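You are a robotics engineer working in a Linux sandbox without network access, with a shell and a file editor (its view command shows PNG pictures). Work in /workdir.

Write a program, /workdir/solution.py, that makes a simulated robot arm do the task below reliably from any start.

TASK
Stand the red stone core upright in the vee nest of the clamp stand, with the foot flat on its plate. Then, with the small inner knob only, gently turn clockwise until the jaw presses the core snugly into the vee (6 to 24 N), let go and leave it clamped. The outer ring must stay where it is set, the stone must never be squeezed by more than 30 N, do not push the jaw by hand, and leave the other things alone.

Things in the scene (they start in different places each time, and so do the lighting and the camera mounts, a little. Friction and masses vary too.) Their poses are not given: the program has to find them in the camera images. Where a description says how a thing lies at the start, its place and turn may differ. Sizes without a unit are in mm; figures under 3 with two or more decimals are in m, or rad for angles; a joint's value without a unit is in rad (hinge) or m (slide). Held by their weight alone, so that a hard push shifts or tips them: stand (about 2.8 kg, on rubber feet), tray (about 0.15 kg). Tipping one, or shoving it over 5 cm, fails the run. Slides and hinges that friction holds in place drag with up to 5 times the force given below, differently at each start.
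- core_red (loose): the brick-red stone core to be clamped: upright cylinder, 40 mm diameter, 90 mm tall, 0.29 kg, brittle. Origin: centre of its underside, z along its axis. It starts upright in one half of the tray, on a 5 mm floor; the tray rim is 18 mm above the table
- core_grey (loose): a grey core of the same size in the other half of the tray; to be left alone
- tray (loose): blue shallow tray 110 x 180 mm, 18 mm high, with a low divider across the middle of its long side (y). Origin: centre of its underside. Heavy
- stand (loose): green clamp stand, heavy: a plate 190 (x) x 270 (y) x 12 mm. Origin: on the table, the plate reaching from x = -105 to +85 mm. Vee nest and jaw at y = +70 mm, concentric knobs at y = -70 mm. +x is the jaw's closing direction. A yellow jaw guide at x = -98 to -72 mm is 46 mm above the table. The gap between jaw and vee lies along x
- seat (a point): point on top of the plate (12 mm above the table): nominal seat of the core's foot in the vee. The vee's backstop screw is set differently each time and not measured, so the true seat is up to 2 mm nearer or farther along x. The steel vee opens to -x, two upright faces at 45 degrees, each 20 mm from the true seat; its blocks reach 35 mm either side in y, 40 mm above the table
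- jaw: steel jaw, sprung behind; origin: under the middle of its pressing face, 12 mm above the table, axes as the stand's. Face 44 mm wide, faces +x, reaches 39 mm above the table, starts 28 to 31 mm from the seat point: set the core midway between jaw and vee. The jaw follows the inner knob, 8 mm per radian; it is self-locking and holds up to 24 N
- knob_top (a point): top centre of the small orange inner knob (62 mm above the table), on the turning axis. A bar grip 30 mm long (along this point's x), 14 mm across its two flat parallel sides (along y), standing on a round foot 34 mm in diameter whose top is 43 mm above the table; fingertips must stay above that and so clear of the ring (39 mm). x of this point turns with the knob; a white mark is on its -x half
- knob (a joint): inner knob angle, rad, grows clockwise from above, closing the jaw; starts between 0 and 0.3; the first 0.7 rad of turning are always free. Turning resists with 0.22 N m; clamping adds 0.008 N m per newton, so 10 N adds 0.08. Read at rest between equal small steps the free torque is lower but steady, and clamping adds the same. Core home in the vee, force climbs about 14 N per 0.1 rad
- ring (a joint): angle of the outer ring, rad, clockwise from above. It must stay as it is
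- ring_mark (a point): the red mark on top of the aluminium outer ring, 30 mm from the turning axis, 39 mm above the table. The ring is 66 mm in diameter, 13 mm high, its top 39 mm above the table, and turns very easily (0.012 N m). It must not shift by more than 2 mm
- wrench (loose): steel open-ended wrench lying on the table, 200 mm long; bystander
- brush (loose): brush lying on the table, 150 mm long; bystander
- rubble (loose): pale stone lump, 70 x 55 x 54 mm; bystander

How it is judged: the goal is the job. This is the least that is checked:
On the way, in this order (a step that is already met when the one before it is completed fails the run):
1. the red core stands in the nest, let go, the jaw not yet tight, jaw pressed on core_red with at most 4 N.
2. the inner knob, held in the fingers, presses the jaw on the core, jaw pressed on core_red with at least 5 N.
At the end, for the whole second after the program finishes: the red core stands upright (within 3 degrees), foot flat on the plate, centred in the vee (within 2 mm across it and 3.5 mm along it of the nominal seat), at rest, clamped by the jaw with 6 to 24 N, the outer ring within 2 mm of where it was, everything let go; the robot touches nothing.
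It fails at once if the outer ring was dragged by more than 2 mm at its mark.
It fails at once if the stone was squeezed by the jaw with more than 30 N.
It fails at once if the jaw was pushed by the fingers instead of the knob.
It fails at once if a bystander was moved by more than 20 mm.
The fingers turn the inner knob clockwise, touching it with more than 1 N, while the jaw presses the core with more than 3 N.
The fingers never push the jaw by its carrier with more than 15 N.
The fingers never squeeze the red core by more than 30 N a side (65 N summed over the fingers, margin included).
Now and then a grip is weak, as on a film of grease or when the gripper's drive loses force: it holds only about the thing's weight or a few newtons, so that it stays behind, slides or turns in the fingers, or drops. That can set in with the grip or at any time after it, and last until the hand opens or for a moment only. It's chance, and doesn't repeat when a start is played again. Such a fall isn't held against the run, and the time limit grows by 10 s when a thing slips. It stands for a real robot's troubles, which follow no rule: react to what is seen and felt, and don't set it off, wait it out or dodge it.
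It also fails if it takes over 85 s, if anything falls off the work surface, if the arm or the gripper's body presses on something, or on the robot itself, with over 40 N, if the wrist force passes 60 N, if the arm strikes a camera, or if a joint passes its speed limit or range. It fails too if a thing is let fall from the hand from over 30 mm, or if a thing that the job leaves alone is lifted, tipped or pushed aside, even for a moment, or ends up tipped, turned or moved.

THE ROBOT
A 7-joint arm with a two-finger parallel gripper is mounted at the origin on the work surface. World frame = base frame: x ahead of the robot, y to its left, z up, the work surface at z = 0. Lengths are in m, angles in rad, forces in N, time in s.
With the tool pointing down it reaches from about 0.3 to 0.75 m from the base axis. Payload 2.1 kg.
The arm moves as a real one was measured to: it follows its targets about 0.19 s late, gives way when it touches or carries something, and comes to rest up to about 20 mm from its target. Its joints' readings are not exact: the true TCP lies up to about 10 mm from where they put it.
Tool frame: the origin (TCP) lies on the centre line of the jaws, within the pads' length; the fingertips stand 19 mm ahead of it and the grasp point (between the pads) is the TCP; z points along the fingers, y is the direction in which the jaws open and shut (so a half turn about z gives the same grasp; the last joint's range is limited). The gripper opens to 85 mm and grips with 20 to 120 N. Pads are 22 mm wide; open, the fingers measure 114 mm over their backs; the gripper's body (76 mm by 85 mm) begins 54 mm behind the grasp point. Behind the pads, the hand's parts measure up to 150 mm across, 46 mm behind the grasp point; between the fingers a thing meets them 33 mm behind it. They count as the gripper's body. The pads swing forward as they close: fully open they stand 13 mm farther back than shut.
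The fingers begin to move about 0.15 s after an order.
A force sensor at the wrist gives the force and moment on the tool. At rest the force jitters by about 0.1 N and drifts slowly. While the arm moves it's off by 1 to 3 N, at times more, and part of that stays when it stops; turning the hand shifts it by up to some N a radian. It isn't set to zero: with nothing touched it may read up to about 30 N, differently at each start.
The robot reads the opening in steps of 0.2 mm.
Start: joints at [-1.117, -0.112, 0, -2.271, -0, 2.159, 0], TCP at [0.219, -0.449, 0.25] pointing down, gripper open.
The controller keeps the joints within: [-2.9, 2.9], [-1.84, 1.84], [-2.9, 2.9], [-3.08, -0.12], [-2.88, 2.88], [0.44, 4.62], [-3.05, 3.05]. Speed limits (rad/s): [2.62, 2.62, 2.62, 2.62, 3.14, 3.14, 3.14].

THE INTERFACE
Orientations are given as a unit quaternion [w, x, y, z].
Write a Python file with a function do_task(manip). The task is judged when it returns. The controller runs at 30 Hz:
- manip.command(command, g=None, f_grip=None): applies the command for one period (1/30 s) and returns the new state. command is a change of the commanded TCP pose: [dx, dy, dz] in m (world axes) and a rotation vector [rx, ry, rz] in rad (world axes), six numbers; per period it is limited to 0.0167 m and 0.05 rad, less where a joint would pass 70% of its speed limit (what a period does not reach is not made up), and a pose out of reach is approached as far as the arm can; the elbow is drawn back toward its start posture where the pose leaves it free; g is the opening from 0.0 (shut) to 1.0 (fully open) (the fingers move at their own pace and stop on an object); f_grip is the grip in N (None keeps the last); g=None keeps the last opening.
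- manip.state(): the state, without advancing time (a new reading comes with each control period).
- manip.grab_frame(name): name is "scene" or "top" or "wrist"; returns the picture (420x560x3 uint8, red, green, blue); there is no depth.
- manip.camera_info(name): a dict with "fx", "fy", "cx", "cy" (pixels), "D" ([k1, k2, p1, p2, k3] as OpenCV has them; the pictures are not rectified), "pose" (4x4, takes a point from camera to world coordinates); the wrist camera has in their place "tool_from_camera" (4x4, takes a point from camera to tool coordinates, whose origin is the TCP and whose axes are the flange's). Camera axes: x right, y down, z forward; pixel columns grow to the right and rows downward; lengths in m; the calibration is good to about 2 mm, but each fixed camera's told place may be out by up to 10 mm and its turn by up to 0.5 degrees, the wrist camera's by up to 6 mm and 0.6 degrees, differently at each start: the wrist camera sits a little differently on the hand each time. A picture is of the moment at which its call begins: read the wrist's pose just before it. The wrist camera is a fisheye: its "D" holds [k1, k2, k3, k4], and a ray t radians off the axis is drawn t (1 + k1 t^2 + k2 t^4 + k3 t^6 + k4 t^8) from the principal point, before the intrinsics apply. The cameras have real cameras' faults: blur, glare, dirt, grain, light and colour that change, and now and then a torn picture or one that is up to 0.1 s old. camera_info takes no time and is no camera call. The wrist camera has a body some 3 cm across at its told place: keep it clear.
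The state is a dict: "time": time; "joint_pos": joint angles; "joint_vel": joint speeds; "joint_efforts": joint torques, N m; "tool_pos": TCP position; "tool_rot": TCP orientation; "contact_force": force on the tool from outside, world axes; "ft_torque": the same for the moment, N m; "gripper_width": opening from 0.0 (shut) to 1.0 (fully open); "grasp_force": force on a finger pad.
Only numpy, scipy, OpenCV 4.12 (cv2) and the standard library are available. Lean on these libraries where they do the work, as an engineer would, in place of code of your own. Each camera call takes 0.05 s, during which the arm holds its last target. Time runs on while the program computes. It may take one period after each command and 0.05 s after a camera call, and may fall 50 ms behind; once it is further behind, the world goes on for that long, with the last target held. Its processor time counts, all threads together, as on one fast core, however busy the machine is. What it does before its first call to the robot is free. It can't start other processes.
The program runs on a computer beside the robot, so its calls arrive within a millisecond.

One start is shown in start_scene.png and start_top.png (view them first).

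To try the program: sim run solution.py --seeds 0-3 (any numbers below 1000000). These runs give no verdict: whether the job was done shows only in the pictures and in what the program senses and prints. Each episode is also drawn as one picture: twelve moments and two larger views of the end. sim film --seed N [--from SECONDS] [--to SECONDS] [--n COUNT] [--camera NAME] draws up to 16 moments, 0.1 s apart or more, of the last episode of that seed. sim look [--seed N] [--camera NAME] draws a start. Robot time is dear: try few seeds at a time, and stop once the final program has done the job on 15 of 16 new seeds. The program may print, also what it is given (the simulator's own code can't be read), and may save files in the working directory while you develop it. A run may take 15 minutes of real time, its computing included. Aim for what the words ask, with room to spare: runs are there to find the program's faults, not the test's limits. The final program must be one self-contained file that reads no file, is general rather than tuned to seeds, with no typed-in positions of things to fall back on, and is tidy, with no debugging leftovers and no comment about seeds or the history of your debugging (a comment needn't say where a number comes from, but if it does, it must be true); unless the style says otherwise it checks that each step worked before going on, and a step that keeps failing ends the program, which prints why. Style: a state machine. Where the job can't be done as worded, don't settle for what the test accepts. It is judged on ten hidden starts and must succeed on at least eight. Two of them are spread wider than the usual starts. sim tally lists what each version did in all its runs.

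View /workdir/start_scene.png

View /workdir/start_top.png

```bash
cd /workdir; ls -la; sim --help; sim run --help; sim look --help; sim film --help; nproc; python3 -c "import cv2,scipy,numpy;print(cv2.__version__,scipy.__version__,numpy.__version__)"; python3 -c "import matplotlib"
```

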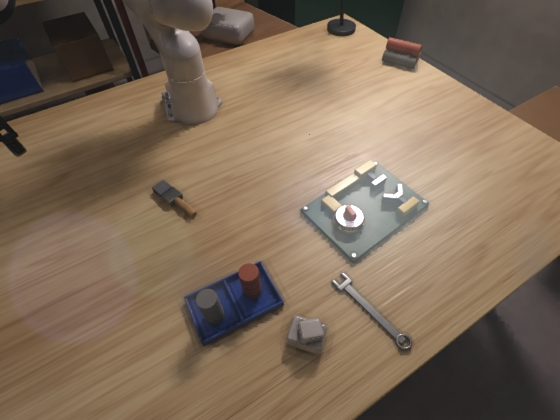

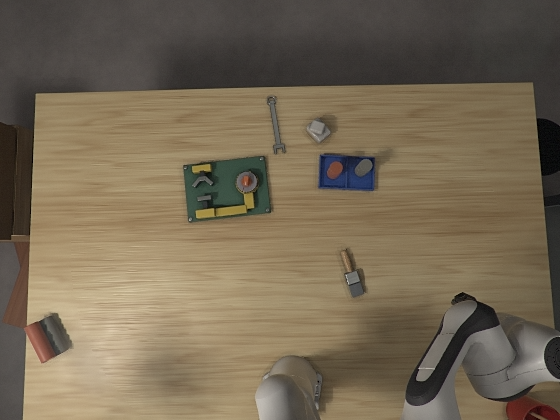

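```text
total 544
drwxr-xr-x  3 agent agent   4096 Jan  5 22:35 .
drwxr-xr-x 23 root  root    4096 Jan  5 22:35 ..
drwxr-xr-x  2 agent agent   4096 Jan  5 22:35 pics
-rw-r--r--  1 agent agent 269017 Jan  1  1970 start_scene.png
-rw-r--r--  1 agent agent 272295 Jan  1  1970 start_top.png
usage: sim [-h] {run,look,film,tally} ...

positional arguments:
  {run,look,film,tally}

options:
  -h, --help            show this help message and exit
usage: sim run [-h] [--seeds SEEDS] [--film] program

positional arguments:
  program

options:
  -h, --help     show this help message and exit
  --seeds SEEDS
  --film
usage: sim look [-h] [--seed SEED] [--camera CAMERA]

options:
  -h, --help       show this help message and exit
  --seed SEED
  --camera CAMERA
usage: sim film [-h] [--seed SEED] [--from START] [--to STOP] [--n N]
                [--camera CAMERA]

options:
  -h, --help       show this help message and exit
  --seed SEED
  --from START
  --to STOP
  --n N
  --camera CAMERA
4
4.12.0 1.16.1 2.3.5
Traceback (most recent call last):
  File "<string>", line 1, in <module>
    import matplotlib
ModuleNotFoundError: No module named 'matplotlib'
```

```bash
cd /workdir; for s in 0 1 2 3; do sim look --seed $s; done; sim look --seed 0 --camera wrist; sim look --seed 0 --camera top; ls pics; sim tally
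```

```text
picture: /workdir/pics/look_1.png
picture: /workdir/pics/look_2.png
picture: /workdir/pics/look_3.png
picture: /workdir/pics/look_4.png
picture: /workdir/pics/look_5.png
picture: /workdir/pics/look_6.png
look_1.png
look_2.png
look_3.png
look_4.png
look_5.png
look_6.png
no runs yet
```

View /workdir/pics/look_1.png

View /workdir/pics/look_5.png

View /workdir/pics/look_6.png

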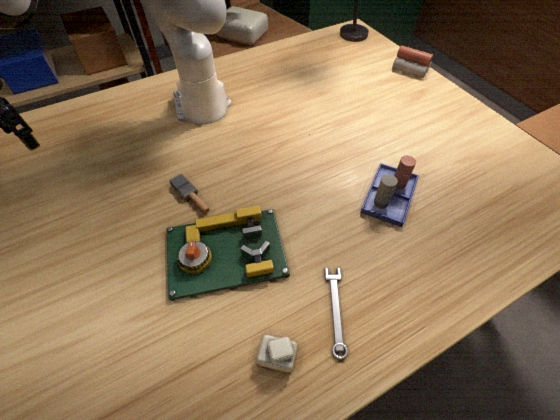

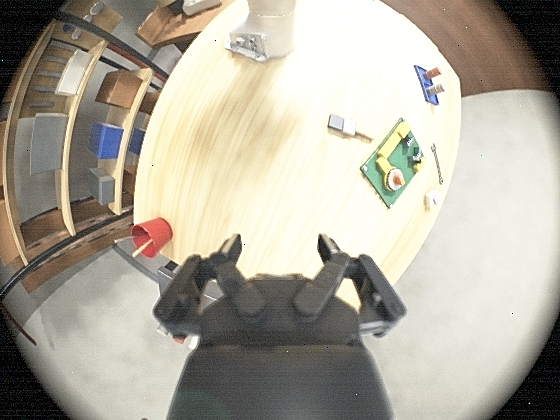

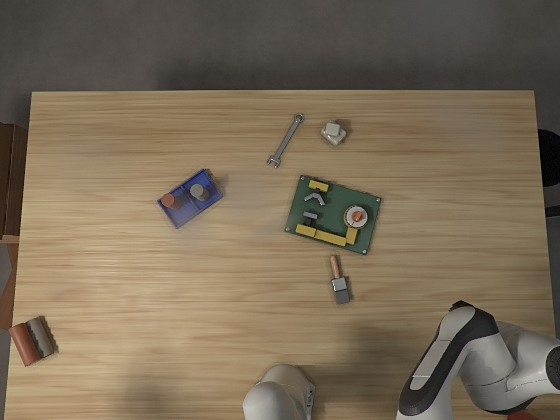

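```bash
cd /workdir; mkdir -p data dev; for s in $(seq 0 23); do p=$(sim look --seed $s --camera top | awk '{print $2}'); mv $p data/look_top_$s.png; done
cat > dev/probe0.py <<'E'
import numpy as np, pickle
def do_task(manip):
    np.set_printoptions(precision=4,suppress=True)
    for n in ("scene","top","wrist"):
        print(n,manip.camera_info(n))
    print(manip.state())
E
sim run dev/probe0.py --seeds 0
python3 - <<'E'
import cv2,numpy as np
ims=[cv2.imread(f'data/look_top_{s}.png')[60:340,90:470] for s in range(24)]
cv2.imwrite('pics/m.png',np.vstack([np.hstack(ims[i*4:i*4+4]) for i in range(6)]))
E
```

View /workdir/pics/m.png

```text
seed 0: ran (1.3 s)
  peaks (forces smoothed over 0.04 s; joint_speed as a share of its limit): {'wrist_N': 0.04, 'joint_speed': 0.0}
  printed:
    scene {'fx': 342.97375, 'fy': 342.57124999999996, 'cx': 283.70875, 'cy': 212.5975, 'D': array([-0.0529,  0.0582,  0.0001,  0.0002, -0.0191]), 'pose': array([[ 0.4931,  0.698 , -0.5192,  0.9517],
           [ 0.87  , -0.3926,  0.2984, -0.2424],
           [ 0.0044, -0.5988, -0.8009,  0.7176],
           [ 0.    ,  0.    ,  0.    ,  1.    ]])}
    top {'fx': 377.475, 'fy': 377.06666666666666, 'cx': 287.94083333333333, 'cy': 210.02499999999998, 'D': array([-0.0546,  0.0641,  0.0003, -0.    , -0.0207]), 'pose': array([[-0.0102, -0.9928,  0.1198,  0.4074],
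           [-0.9999,  0.0099, -0.0028, -0.0097],
           [ 0.0016, -0.1198, -0.9928,  1.2016],
           [ 0.    ,  0.    ,  0.    ,  1.    ]])}
    wrist {'fx': 133.4375, 'fy': 133.17499999999998, 'cx': 280.375, 'cy': 207.44375, 'D': array([ 0.1013, -0.0175,  0.    ,  0.    ]), 'tool_from_camera': array([[ 0.0008,  0.9571,  0.2896, -0.0735],
           [-1.    ,  0.0009, -0.    , -0.0024],
           [-0.0003, -0.2896,  0.9571, -0.1231],
           [ 0.    ,  0.    ,  0.    ,  1.    ]])}
    {'time': 0.0, 'joint_pos': array([-1.117 , -0.1073,  0.    , -2.2705, -0.    ,  2.1592,  0.    ]), 'joint_vel': array([-0.0008, -0.0001, -0.0005,  0.0002,  0.0004,  0.0011,  0.0002]), 'joint_efforts': array([ -0.0062, -27.4504,  -0.1005,  23.1705,   0.6647,   2.4822,
            -0.0046]), 'tool_pos': array([ 0.2191, -0.4492,  0.2483]), 'tool_rot': array([-0.0011,  0.848 , -0.5299, -0.0017]), 'contact_force': array([ 2.9149,  5.6392, -9.4481]), 'ft_torque': array([ 0.1672, -0.0068,  0.0463]), 'grasp_force': 0.0, 'gripper_width': 1.0007259953161591}
1 run
```

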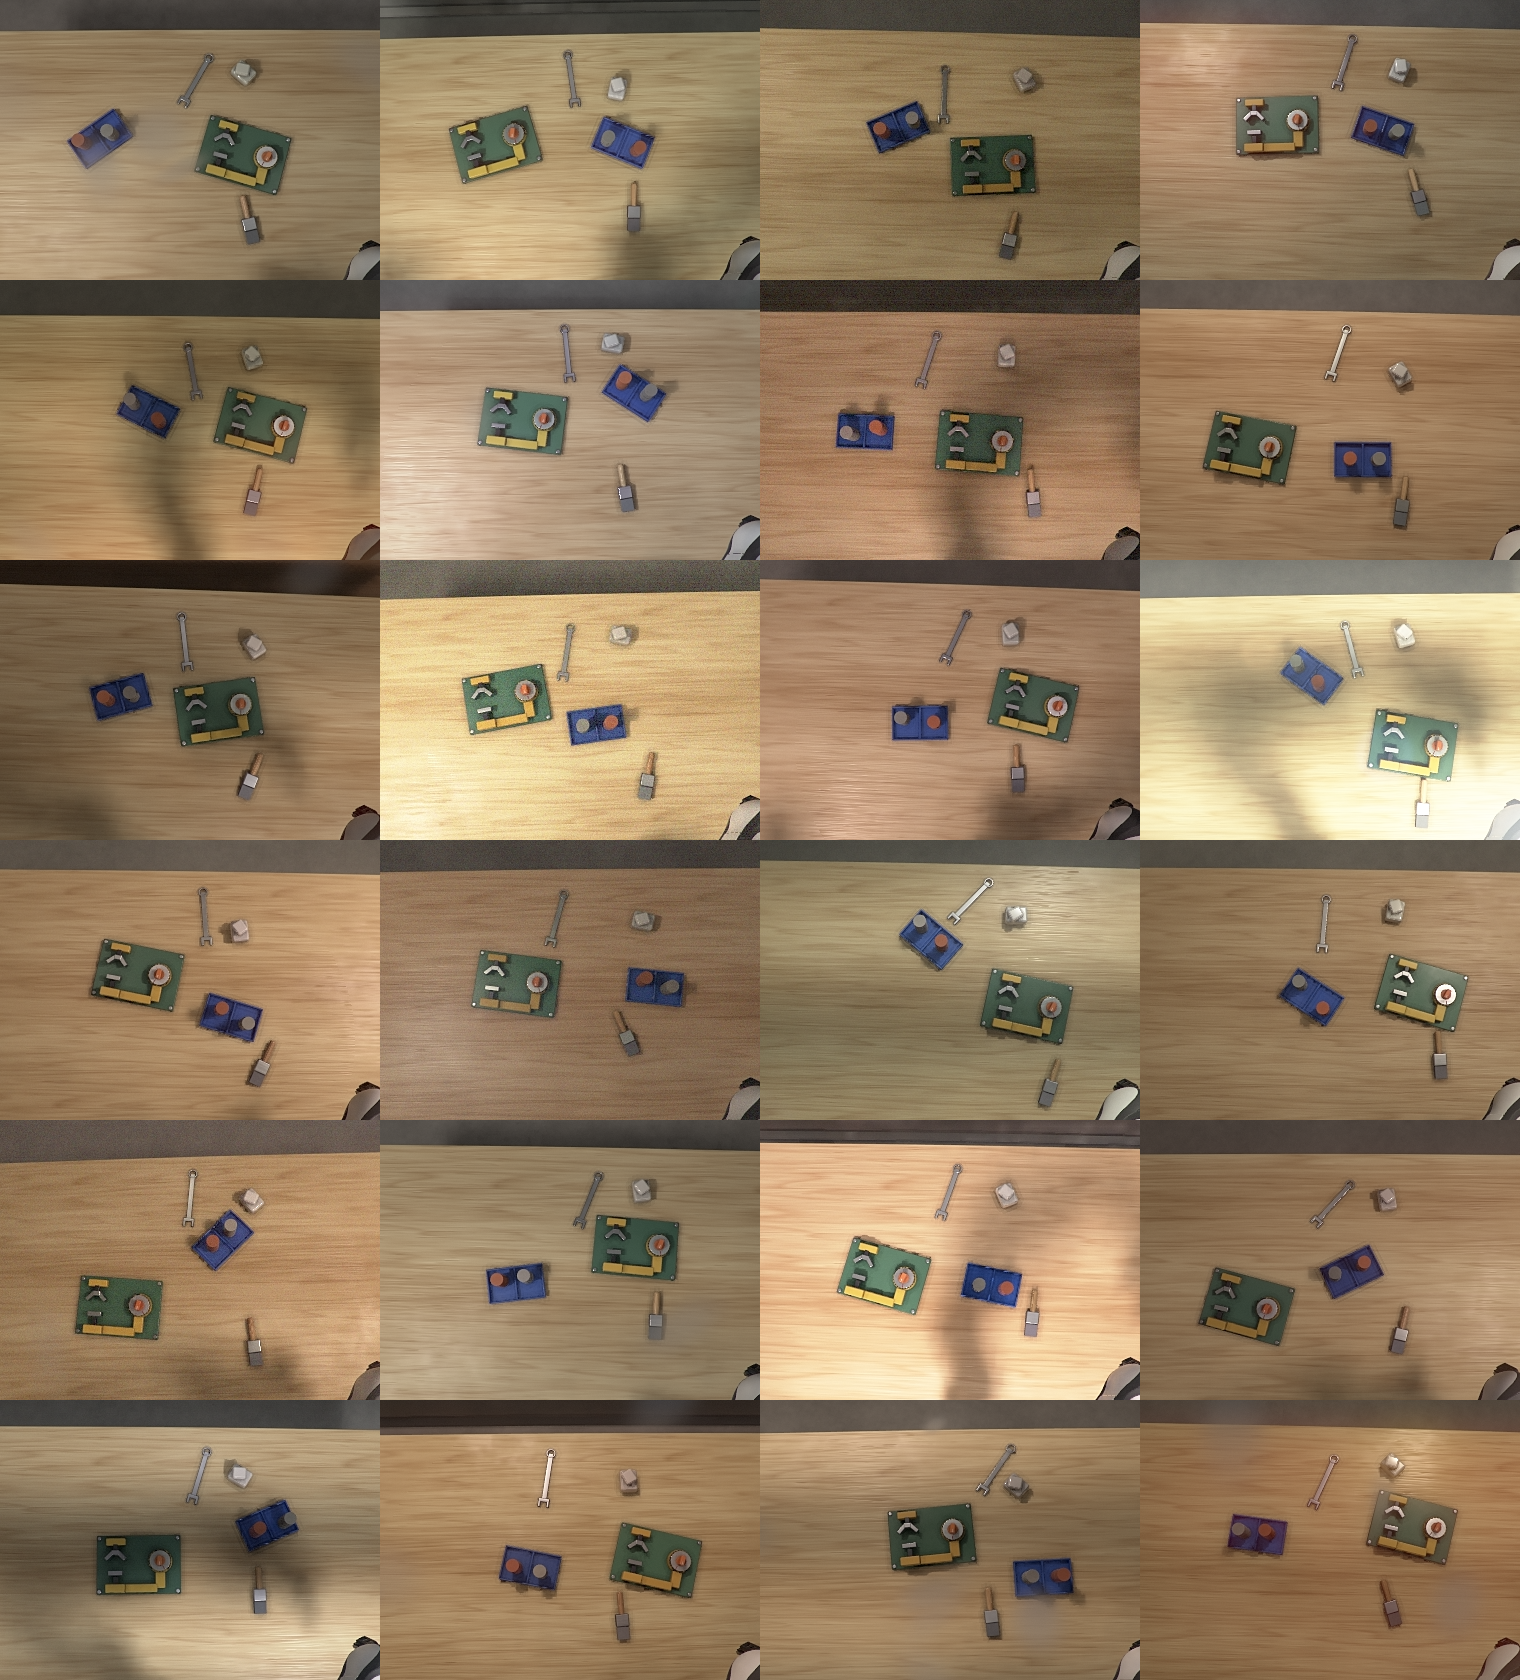

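```bash
cd /workdir; cat > dev/probe1.py <<'E'
import numpy as np, pickle, cv2, time
from scipy.spatial.transform import Rotation as Rot
def R_of(s): return Rot.from_quat(s['tool_rot'],scalar_first=True)
def down(yaw): return Rot.from_euler('z',yaw)*Rot.from_euler('x',np.pi)
def do_task(manip):
    np.set_printoptions(precision=4,suppress=True)
    info={n:manip.camera_info(n) for n in ("scene","top","wrist")}
    log=[];frames=[]
    def snap(n,tag):
        s=manip.state(); frames.append((tag,n,s,manip.grab_frame(n))); return frames[-1][3]
    im=snap('top','start'); snap('scene','start'); snap('wrist','start')
    c=info['top'];K=np.array([[c['fx'],0,c['cx']],[0,c['fy'],c['cy']],[0,0,1]]);T=np.linalg.inv(c['pose'])
    X,Y=np.meshgrid(np.arange(.28,.8,.004),np.arange(-.45,.45,.004),indexing='ij')
    P=np.stack([X,Y,0*X+.012],-1).reshape(-1,3)
    uv=cv2.projectPoints(P@T[:3,:3].T+T[:3,3],np.zeros(3),np.zeros(3),K,c['D'])[0].reshape(*X.shape,2).astype('f4')
    o=np.log(cv2.remap(cv2.GaussianBlur(im,(3,3),0),uv,None,1)+8.)
    o-=np.median(o,(0,1))
    def blob(m):
        n,l,st,ce=cv2.connectedComponentsWithStats(cv2.morphologyEx(m.astype('u1'),cv2.MORPH_OPEN,np.ones((3,3))));k=1+st[1:,4].argmax()
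        return cv2.minAreaRect(np.c_[X[l==k],Y[l==k]].astype('f4'))
    g=blob((o[...,1]-o[...,0]>.25)&(o[...,2]-o[...,1]<.45)); b=blob(o[...,2]-o[...,1]>.55)
    print(g,b)
    s=manip.state(); cmd=[s['tool_pos'].copy(),R_of(s)]
    def step(p,R,g=None):
        d=np.r_[p-cmd[0],(R*cmd[1].inv()).as_rotvec()]
        s=manip.command(d,g); cmd[:]=[p,R]; log.append((p,R.as_quat(),s)); return s
    def move(p,R,T,hold=0.8,g=None):
        p=np.array(p);p0,R0=cmd;rv=(R*R0.inv()).as_rotvec();n=int(T*30)
        for i in range(1,n+1):
            u=i/n;u=u*u*(3-2*u);step(p0+u*(p-p0),Rot.from_rotvec(u*rv)*R0,g)
        for i in range(int(hold*30)): s=step(p,R)
        s=manip.state()
        print(round(s['time'],2),p,'err',(s['tool_pos']-p)*1e3,(R_of(s)*R.inv()).as_rotvec(),s['contact_force'],s['ft_torque'])
    gx,gy=g[0];bx,by=b[0]
    move([gx,gy,.16],down(-1.5),2.5);snap('wrist','s0');snap('wrist','s0b')
    move([gx,gy,.16],down(0),1.7);snap('wrist','s1');snap('scene','s1');snap('top','s1')
    move([gx,gy,.16],down(1.5),1.7);snap('wrist','s2')
    move([gx,gy,.10],down(1.5),.8);snap('wrist','s3')
    move([gx,gy,.10],down(0),1.7);snap('wrist','s4')
    move([gx,gy,.10],down(-1.5),1.7);snap('wrist','s5')
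    move([gx+.03,gy+.07,.10],down(0),1.7);snap('wrist','s6')
    move([gx,gy-.07,.11],down(0),1);snap('wrist','s7')
    move([gx,gy-.07,.13],down(0),.5,g=0);snap('wrist','s8')
    for i in range(1,7): move([gx+.002*i,gy-.07,.13],down(0),.1,.4,g=1)
    for i in range(1,7): move([gx+.012,gy-.07+.002*i,.13],down(0),.1,.4)
    for i in range(1,7): move([gx+.012,gy-.058,.13],down(-.02*i),.1,.4)
    move([gx,gy-.07,.18],down(0),.6,0)
    move([bx,by,.18],down(0),1.5);snap('wrist','t0')
    move([bx,by,.14],down(0),.6);snap('wrist','t1')
    move([bx,by,.14],down(1.5),1.7);snap('wrist','t2')
    pickle.dump((info,log,frames),open('data/p1_%d.pkl'%int(1e4*c['pose'][0,3]),'wb'))
E
sim run dev/probe1.py --seeds 1; ls data/*.pkl
```

```text
seed 1: ran (38.5 s)
  peaks (forces smoothed over 0.04 s; joint_speed as a share of its limit): {'wrist_N': 1.43, 'joint_speed': 0.5}
  printed:
    ((0.569107711315155, 0.2759384512901306), (0.1778673380613327, 0.25925832986831665), 15.255148887634277) ((0.5659916996955872, -0.13779625296592712), (0.17454180121421814, 0.1063300222158432), 65.7722396850586)
    3.45 [0.5691 0.2759 0.16  ] err [ 0.2909 -1.0833 -7.8332] [-0.0034 -0.008   0.0014] [-0.0401 -5.4661 -2.1192] [ 0.0251 -0.0591  0.0196]
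    6.05 [0.5691 0.2759 0.16  ] err [ 0.8411 -0.169  -8.901 ] [-0.0064 -0.0028 -0.0147] [ 1.8099 -2.8614 -2.324 ] [ 0.0384  0.0502 -0.0373]
    8.7 [0.5691 0.2759 0.16  ] err [ 0.2301 -0.3379 -9.4951] [-0.0024  0.0029 -0.0154] [-0.9441 -0.8577 -2.4223] [-0.0875  0.0648  0.0038]
    10.35 [0.5691 0.2759 0.1   ] err [-1.5113 -1.565  -4.2316] [-0.0094  0.0116 -0.0149] [-0.9422 -1.0611 -2.1769] [-0.0786  0.0473  0.0047]
    12.9 [0.5691 0.2759 0.1   ] err [ 0.3614 -1.7848 -3.5495] [-0.0096  0.005   0.02  ] [ 2.0322 -2.6907 -2.2462] [ 0.0349  0.0411 -0.0319]
    15.45 [0.5691 0.2759 0.1   ] err [ 0.3004  0.9799 -1.76  ] [-0.0032  0.0018  0.0166] [ 0.1525 -5.8993 -2.3512] [ 0.0215 -0.0687  0.0266]
    18.0 [0.5991 0.3459 0.1   ] err [-2.902   0.707  -2.2124] [ 0.0074 -0.0165 -0.0186] [ 1.7448 -2.7728 -2.3171] [ 0.0279  0.0652 -0.0388]
    19.85 [0.5691 0.2059 0.11  ] err [ 4.8829 -0.6845 -6.2278] [-0.0191  0.006  -0.0146] [ 1.9188 -2.8264 -2.4707] [ 0.0543  0.0466 -0.0344]
    21.2 [0.5691 0.2059 0.13  ] err [ 9.2912  1.2874 -7.2389] [-0.0077 -0.0186 -0.0145] [ 1.91   -2.8304 -2.3856] [ 0.036   0.073  -0.0362]
    21.75 [0.5711 0.2059 0.13  ] err [ 7.251   1.4093 -7.226 ] [-0.007  -0.0183 -0.0141] [ 1.905  -2.9209 -2.2266] [ 0.0346  0.0762 -0.0339]
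    22.25 [0.5731 0.2059 0.13  ] err [ 5.3967  1.0048 -7.2386] [-0.0068 -0.0182 -0.0139] [ 2.0022 -2.8482 -2.3556] [ 0.0382  0.0686 -0.0366]
    22.75 [0.5751 0.2059 0.13  ] err [ 3.6643  0.2589 -7.2382] [-0.0068 -0.0182 -0.014 ] [ 1.8383 -2.8574 -2.2831] [ 0.0313  0.071  -0.0402]
    23.25 [0.5771 0.2059 0.13  ] err [ 1.8915 -0.3935 -7.2387] [-0.0068 -0.0182 -0.014 ] [ 1.7648 -2.8765 -2.1853] [ 0.0328  0.0663 -0.0336]
    23.75 [0.5791 0.2059 0.13  ] err [ 1.0559 -0.6829 -6.3411] [-0.0061 -0.0202 -0.0141] [ 1.8146 -2.6983 -2.3183] [ 0.033   0.073  -0.0291]
    24.25 [0.5811 0.2059 0.13  ] err [ 0.3474 -0.9231 -5.0713] [-0.0057 -0.0216 -0.0141] [ 1.7993 -2.7979 -2.2641] [ 0.0368  0.0725 -0.0301]
    24.75 [0.5811 0.2079 0.13  ] err [ 0.2321 -1.7768 -4.6765] [-0.0054 -0.0216 -0.0126] [ 1.9225 -2.7388 -2.4622] [ 0.0372  0.0767 -0.0398]
    25.25 [0.5811 0.2099 0.13  ] err [-0.0672 -1.8833 -4.1788] [-0.005  -0.0218 -0.01  ] [ 1.9806 -2.8518 -2.2643] [ 0.0379  0.0758 -0.0374]
    25.75 [0.5811 0.2119 0.13  ] err [-0.3632 -2.0957 -3.7197] [-0.0046 -0.0218 -0.0076] [ 1.9488 -2.8104 -2.3582] [ 0.033   0.0749 -0.0401]
    26.25 [0.5811 0.2139 0.13  ] err [-0.6456 -2.2876 -3.2359] [-0.0041 -0.0219 -0.0052] [ 1.9526 -2.9633 -2.4938] [ 0.0333  0.0756 -0.037 ]
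    26.75 [0.5811 0.2159 0.13  ] err [-0.9255 -2.4908 -2.7406] [-0.0037 -0.0219 -0.0028] [ 1.8176 -3.015  -2.3876] [ 0.0308  0.0791 -0.0369]
    27.25 [0.5811 0.2179 0.13  ] err [-1.2556 -2.6596 -2.2776] [-0.0032 -0.0219 -0.0004] [ 1.8112 -2.9857 -2.2462] [ 0.0359  0.0832 -0.0384]
    27.75 [0.5811 0.2179 0.13  ] err [-1.2134 -2.8361 -2.2811] [-0.0005 -0.0207  0.0148] [ 1.8495 -2.9666 -2.324 ] [ 0.0243  0.0795 -0.0401]
    28.25 [0.5811 0.2179 0.13  ] err [-1.1261 -3.1072 -2.2903] [ 0.001  -0.0201  0.0249] [ 1.8356 -3.0873 -2.3663] [ 0.023   0.0731 -0.0362]
    28.75 [0.5811 0.2179 0.13  ] err [-1.1686 -2.9803 -2.2783] [ 0.0008 -0.0201  0.0253] [ 1.9568 -3.09   -2.2341] [ 0.0236  0.0697 -0.0349]
    29.25 [0.5811 0.2179 0.13  ] err [-1.1836 -3.0236 -2.3033] [ 0.0007 -0.0201  0.0253] [ 1.9447 -2.9614 -2.2971] [ 0.0303  0.0706 -0.0337]
    29.75 [0.5811 0.2179 0.13  ] err [-1.1711 -3.0407 -2.2858] [ 0.0006 -0.0201  0.0253] [ 2.0425 -3.109  -2.1496] [ 0.0316  0.0648 -0.0393]
    30.25 [0.5811 0.2179 0.13  ] err [-1.178  -3.0411 -2.2877] [ 0.0005 -0.0201  0.0253] [ 1.7927 -3.0877 -2.1269] [ 0.0279  0.0617 -0.0377]
    30.85 [0.5691 0.2059 0.18  ] err [  8.685    7.4871 -24.4086] [-0.0017 -0.0149 -0.0462] [ 0.7906 -3.5496 -2.3632] [ 0.0315  0.0656 -0.034 ]
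    33.15 [ 0.566  -0.1378  0.18  ] err [-6.2281  1.6491 -2.18  ] [-0.0075  0.01   -0.0118] [ 1.6952 -3.0049 -2.1561] [ 0.0152  0.0429 -0.0435]
    34.6 [ 0.566  -0.1378  0.14  ] err [-1.3062  0.7661 -2.7638] [-0.0037  0.0132 -0.0114] [ 1.8874 -3.0001 -2.1253] [ 0.0138  0.0407 -0.0428]
    37.15 [ 0.566  -0.1378  0.14  ] err [-0.7872  3.235  -3.1149] [ 0.0143  0.0095 -0.0233] [-0.6742 -1.17   -2.0583] [-0.1198  0.0669 -0.0024]
seed 1 drawn, picture: /workdir/pics/film_2_1.png
1 run
data/p1_3849.pkl
```

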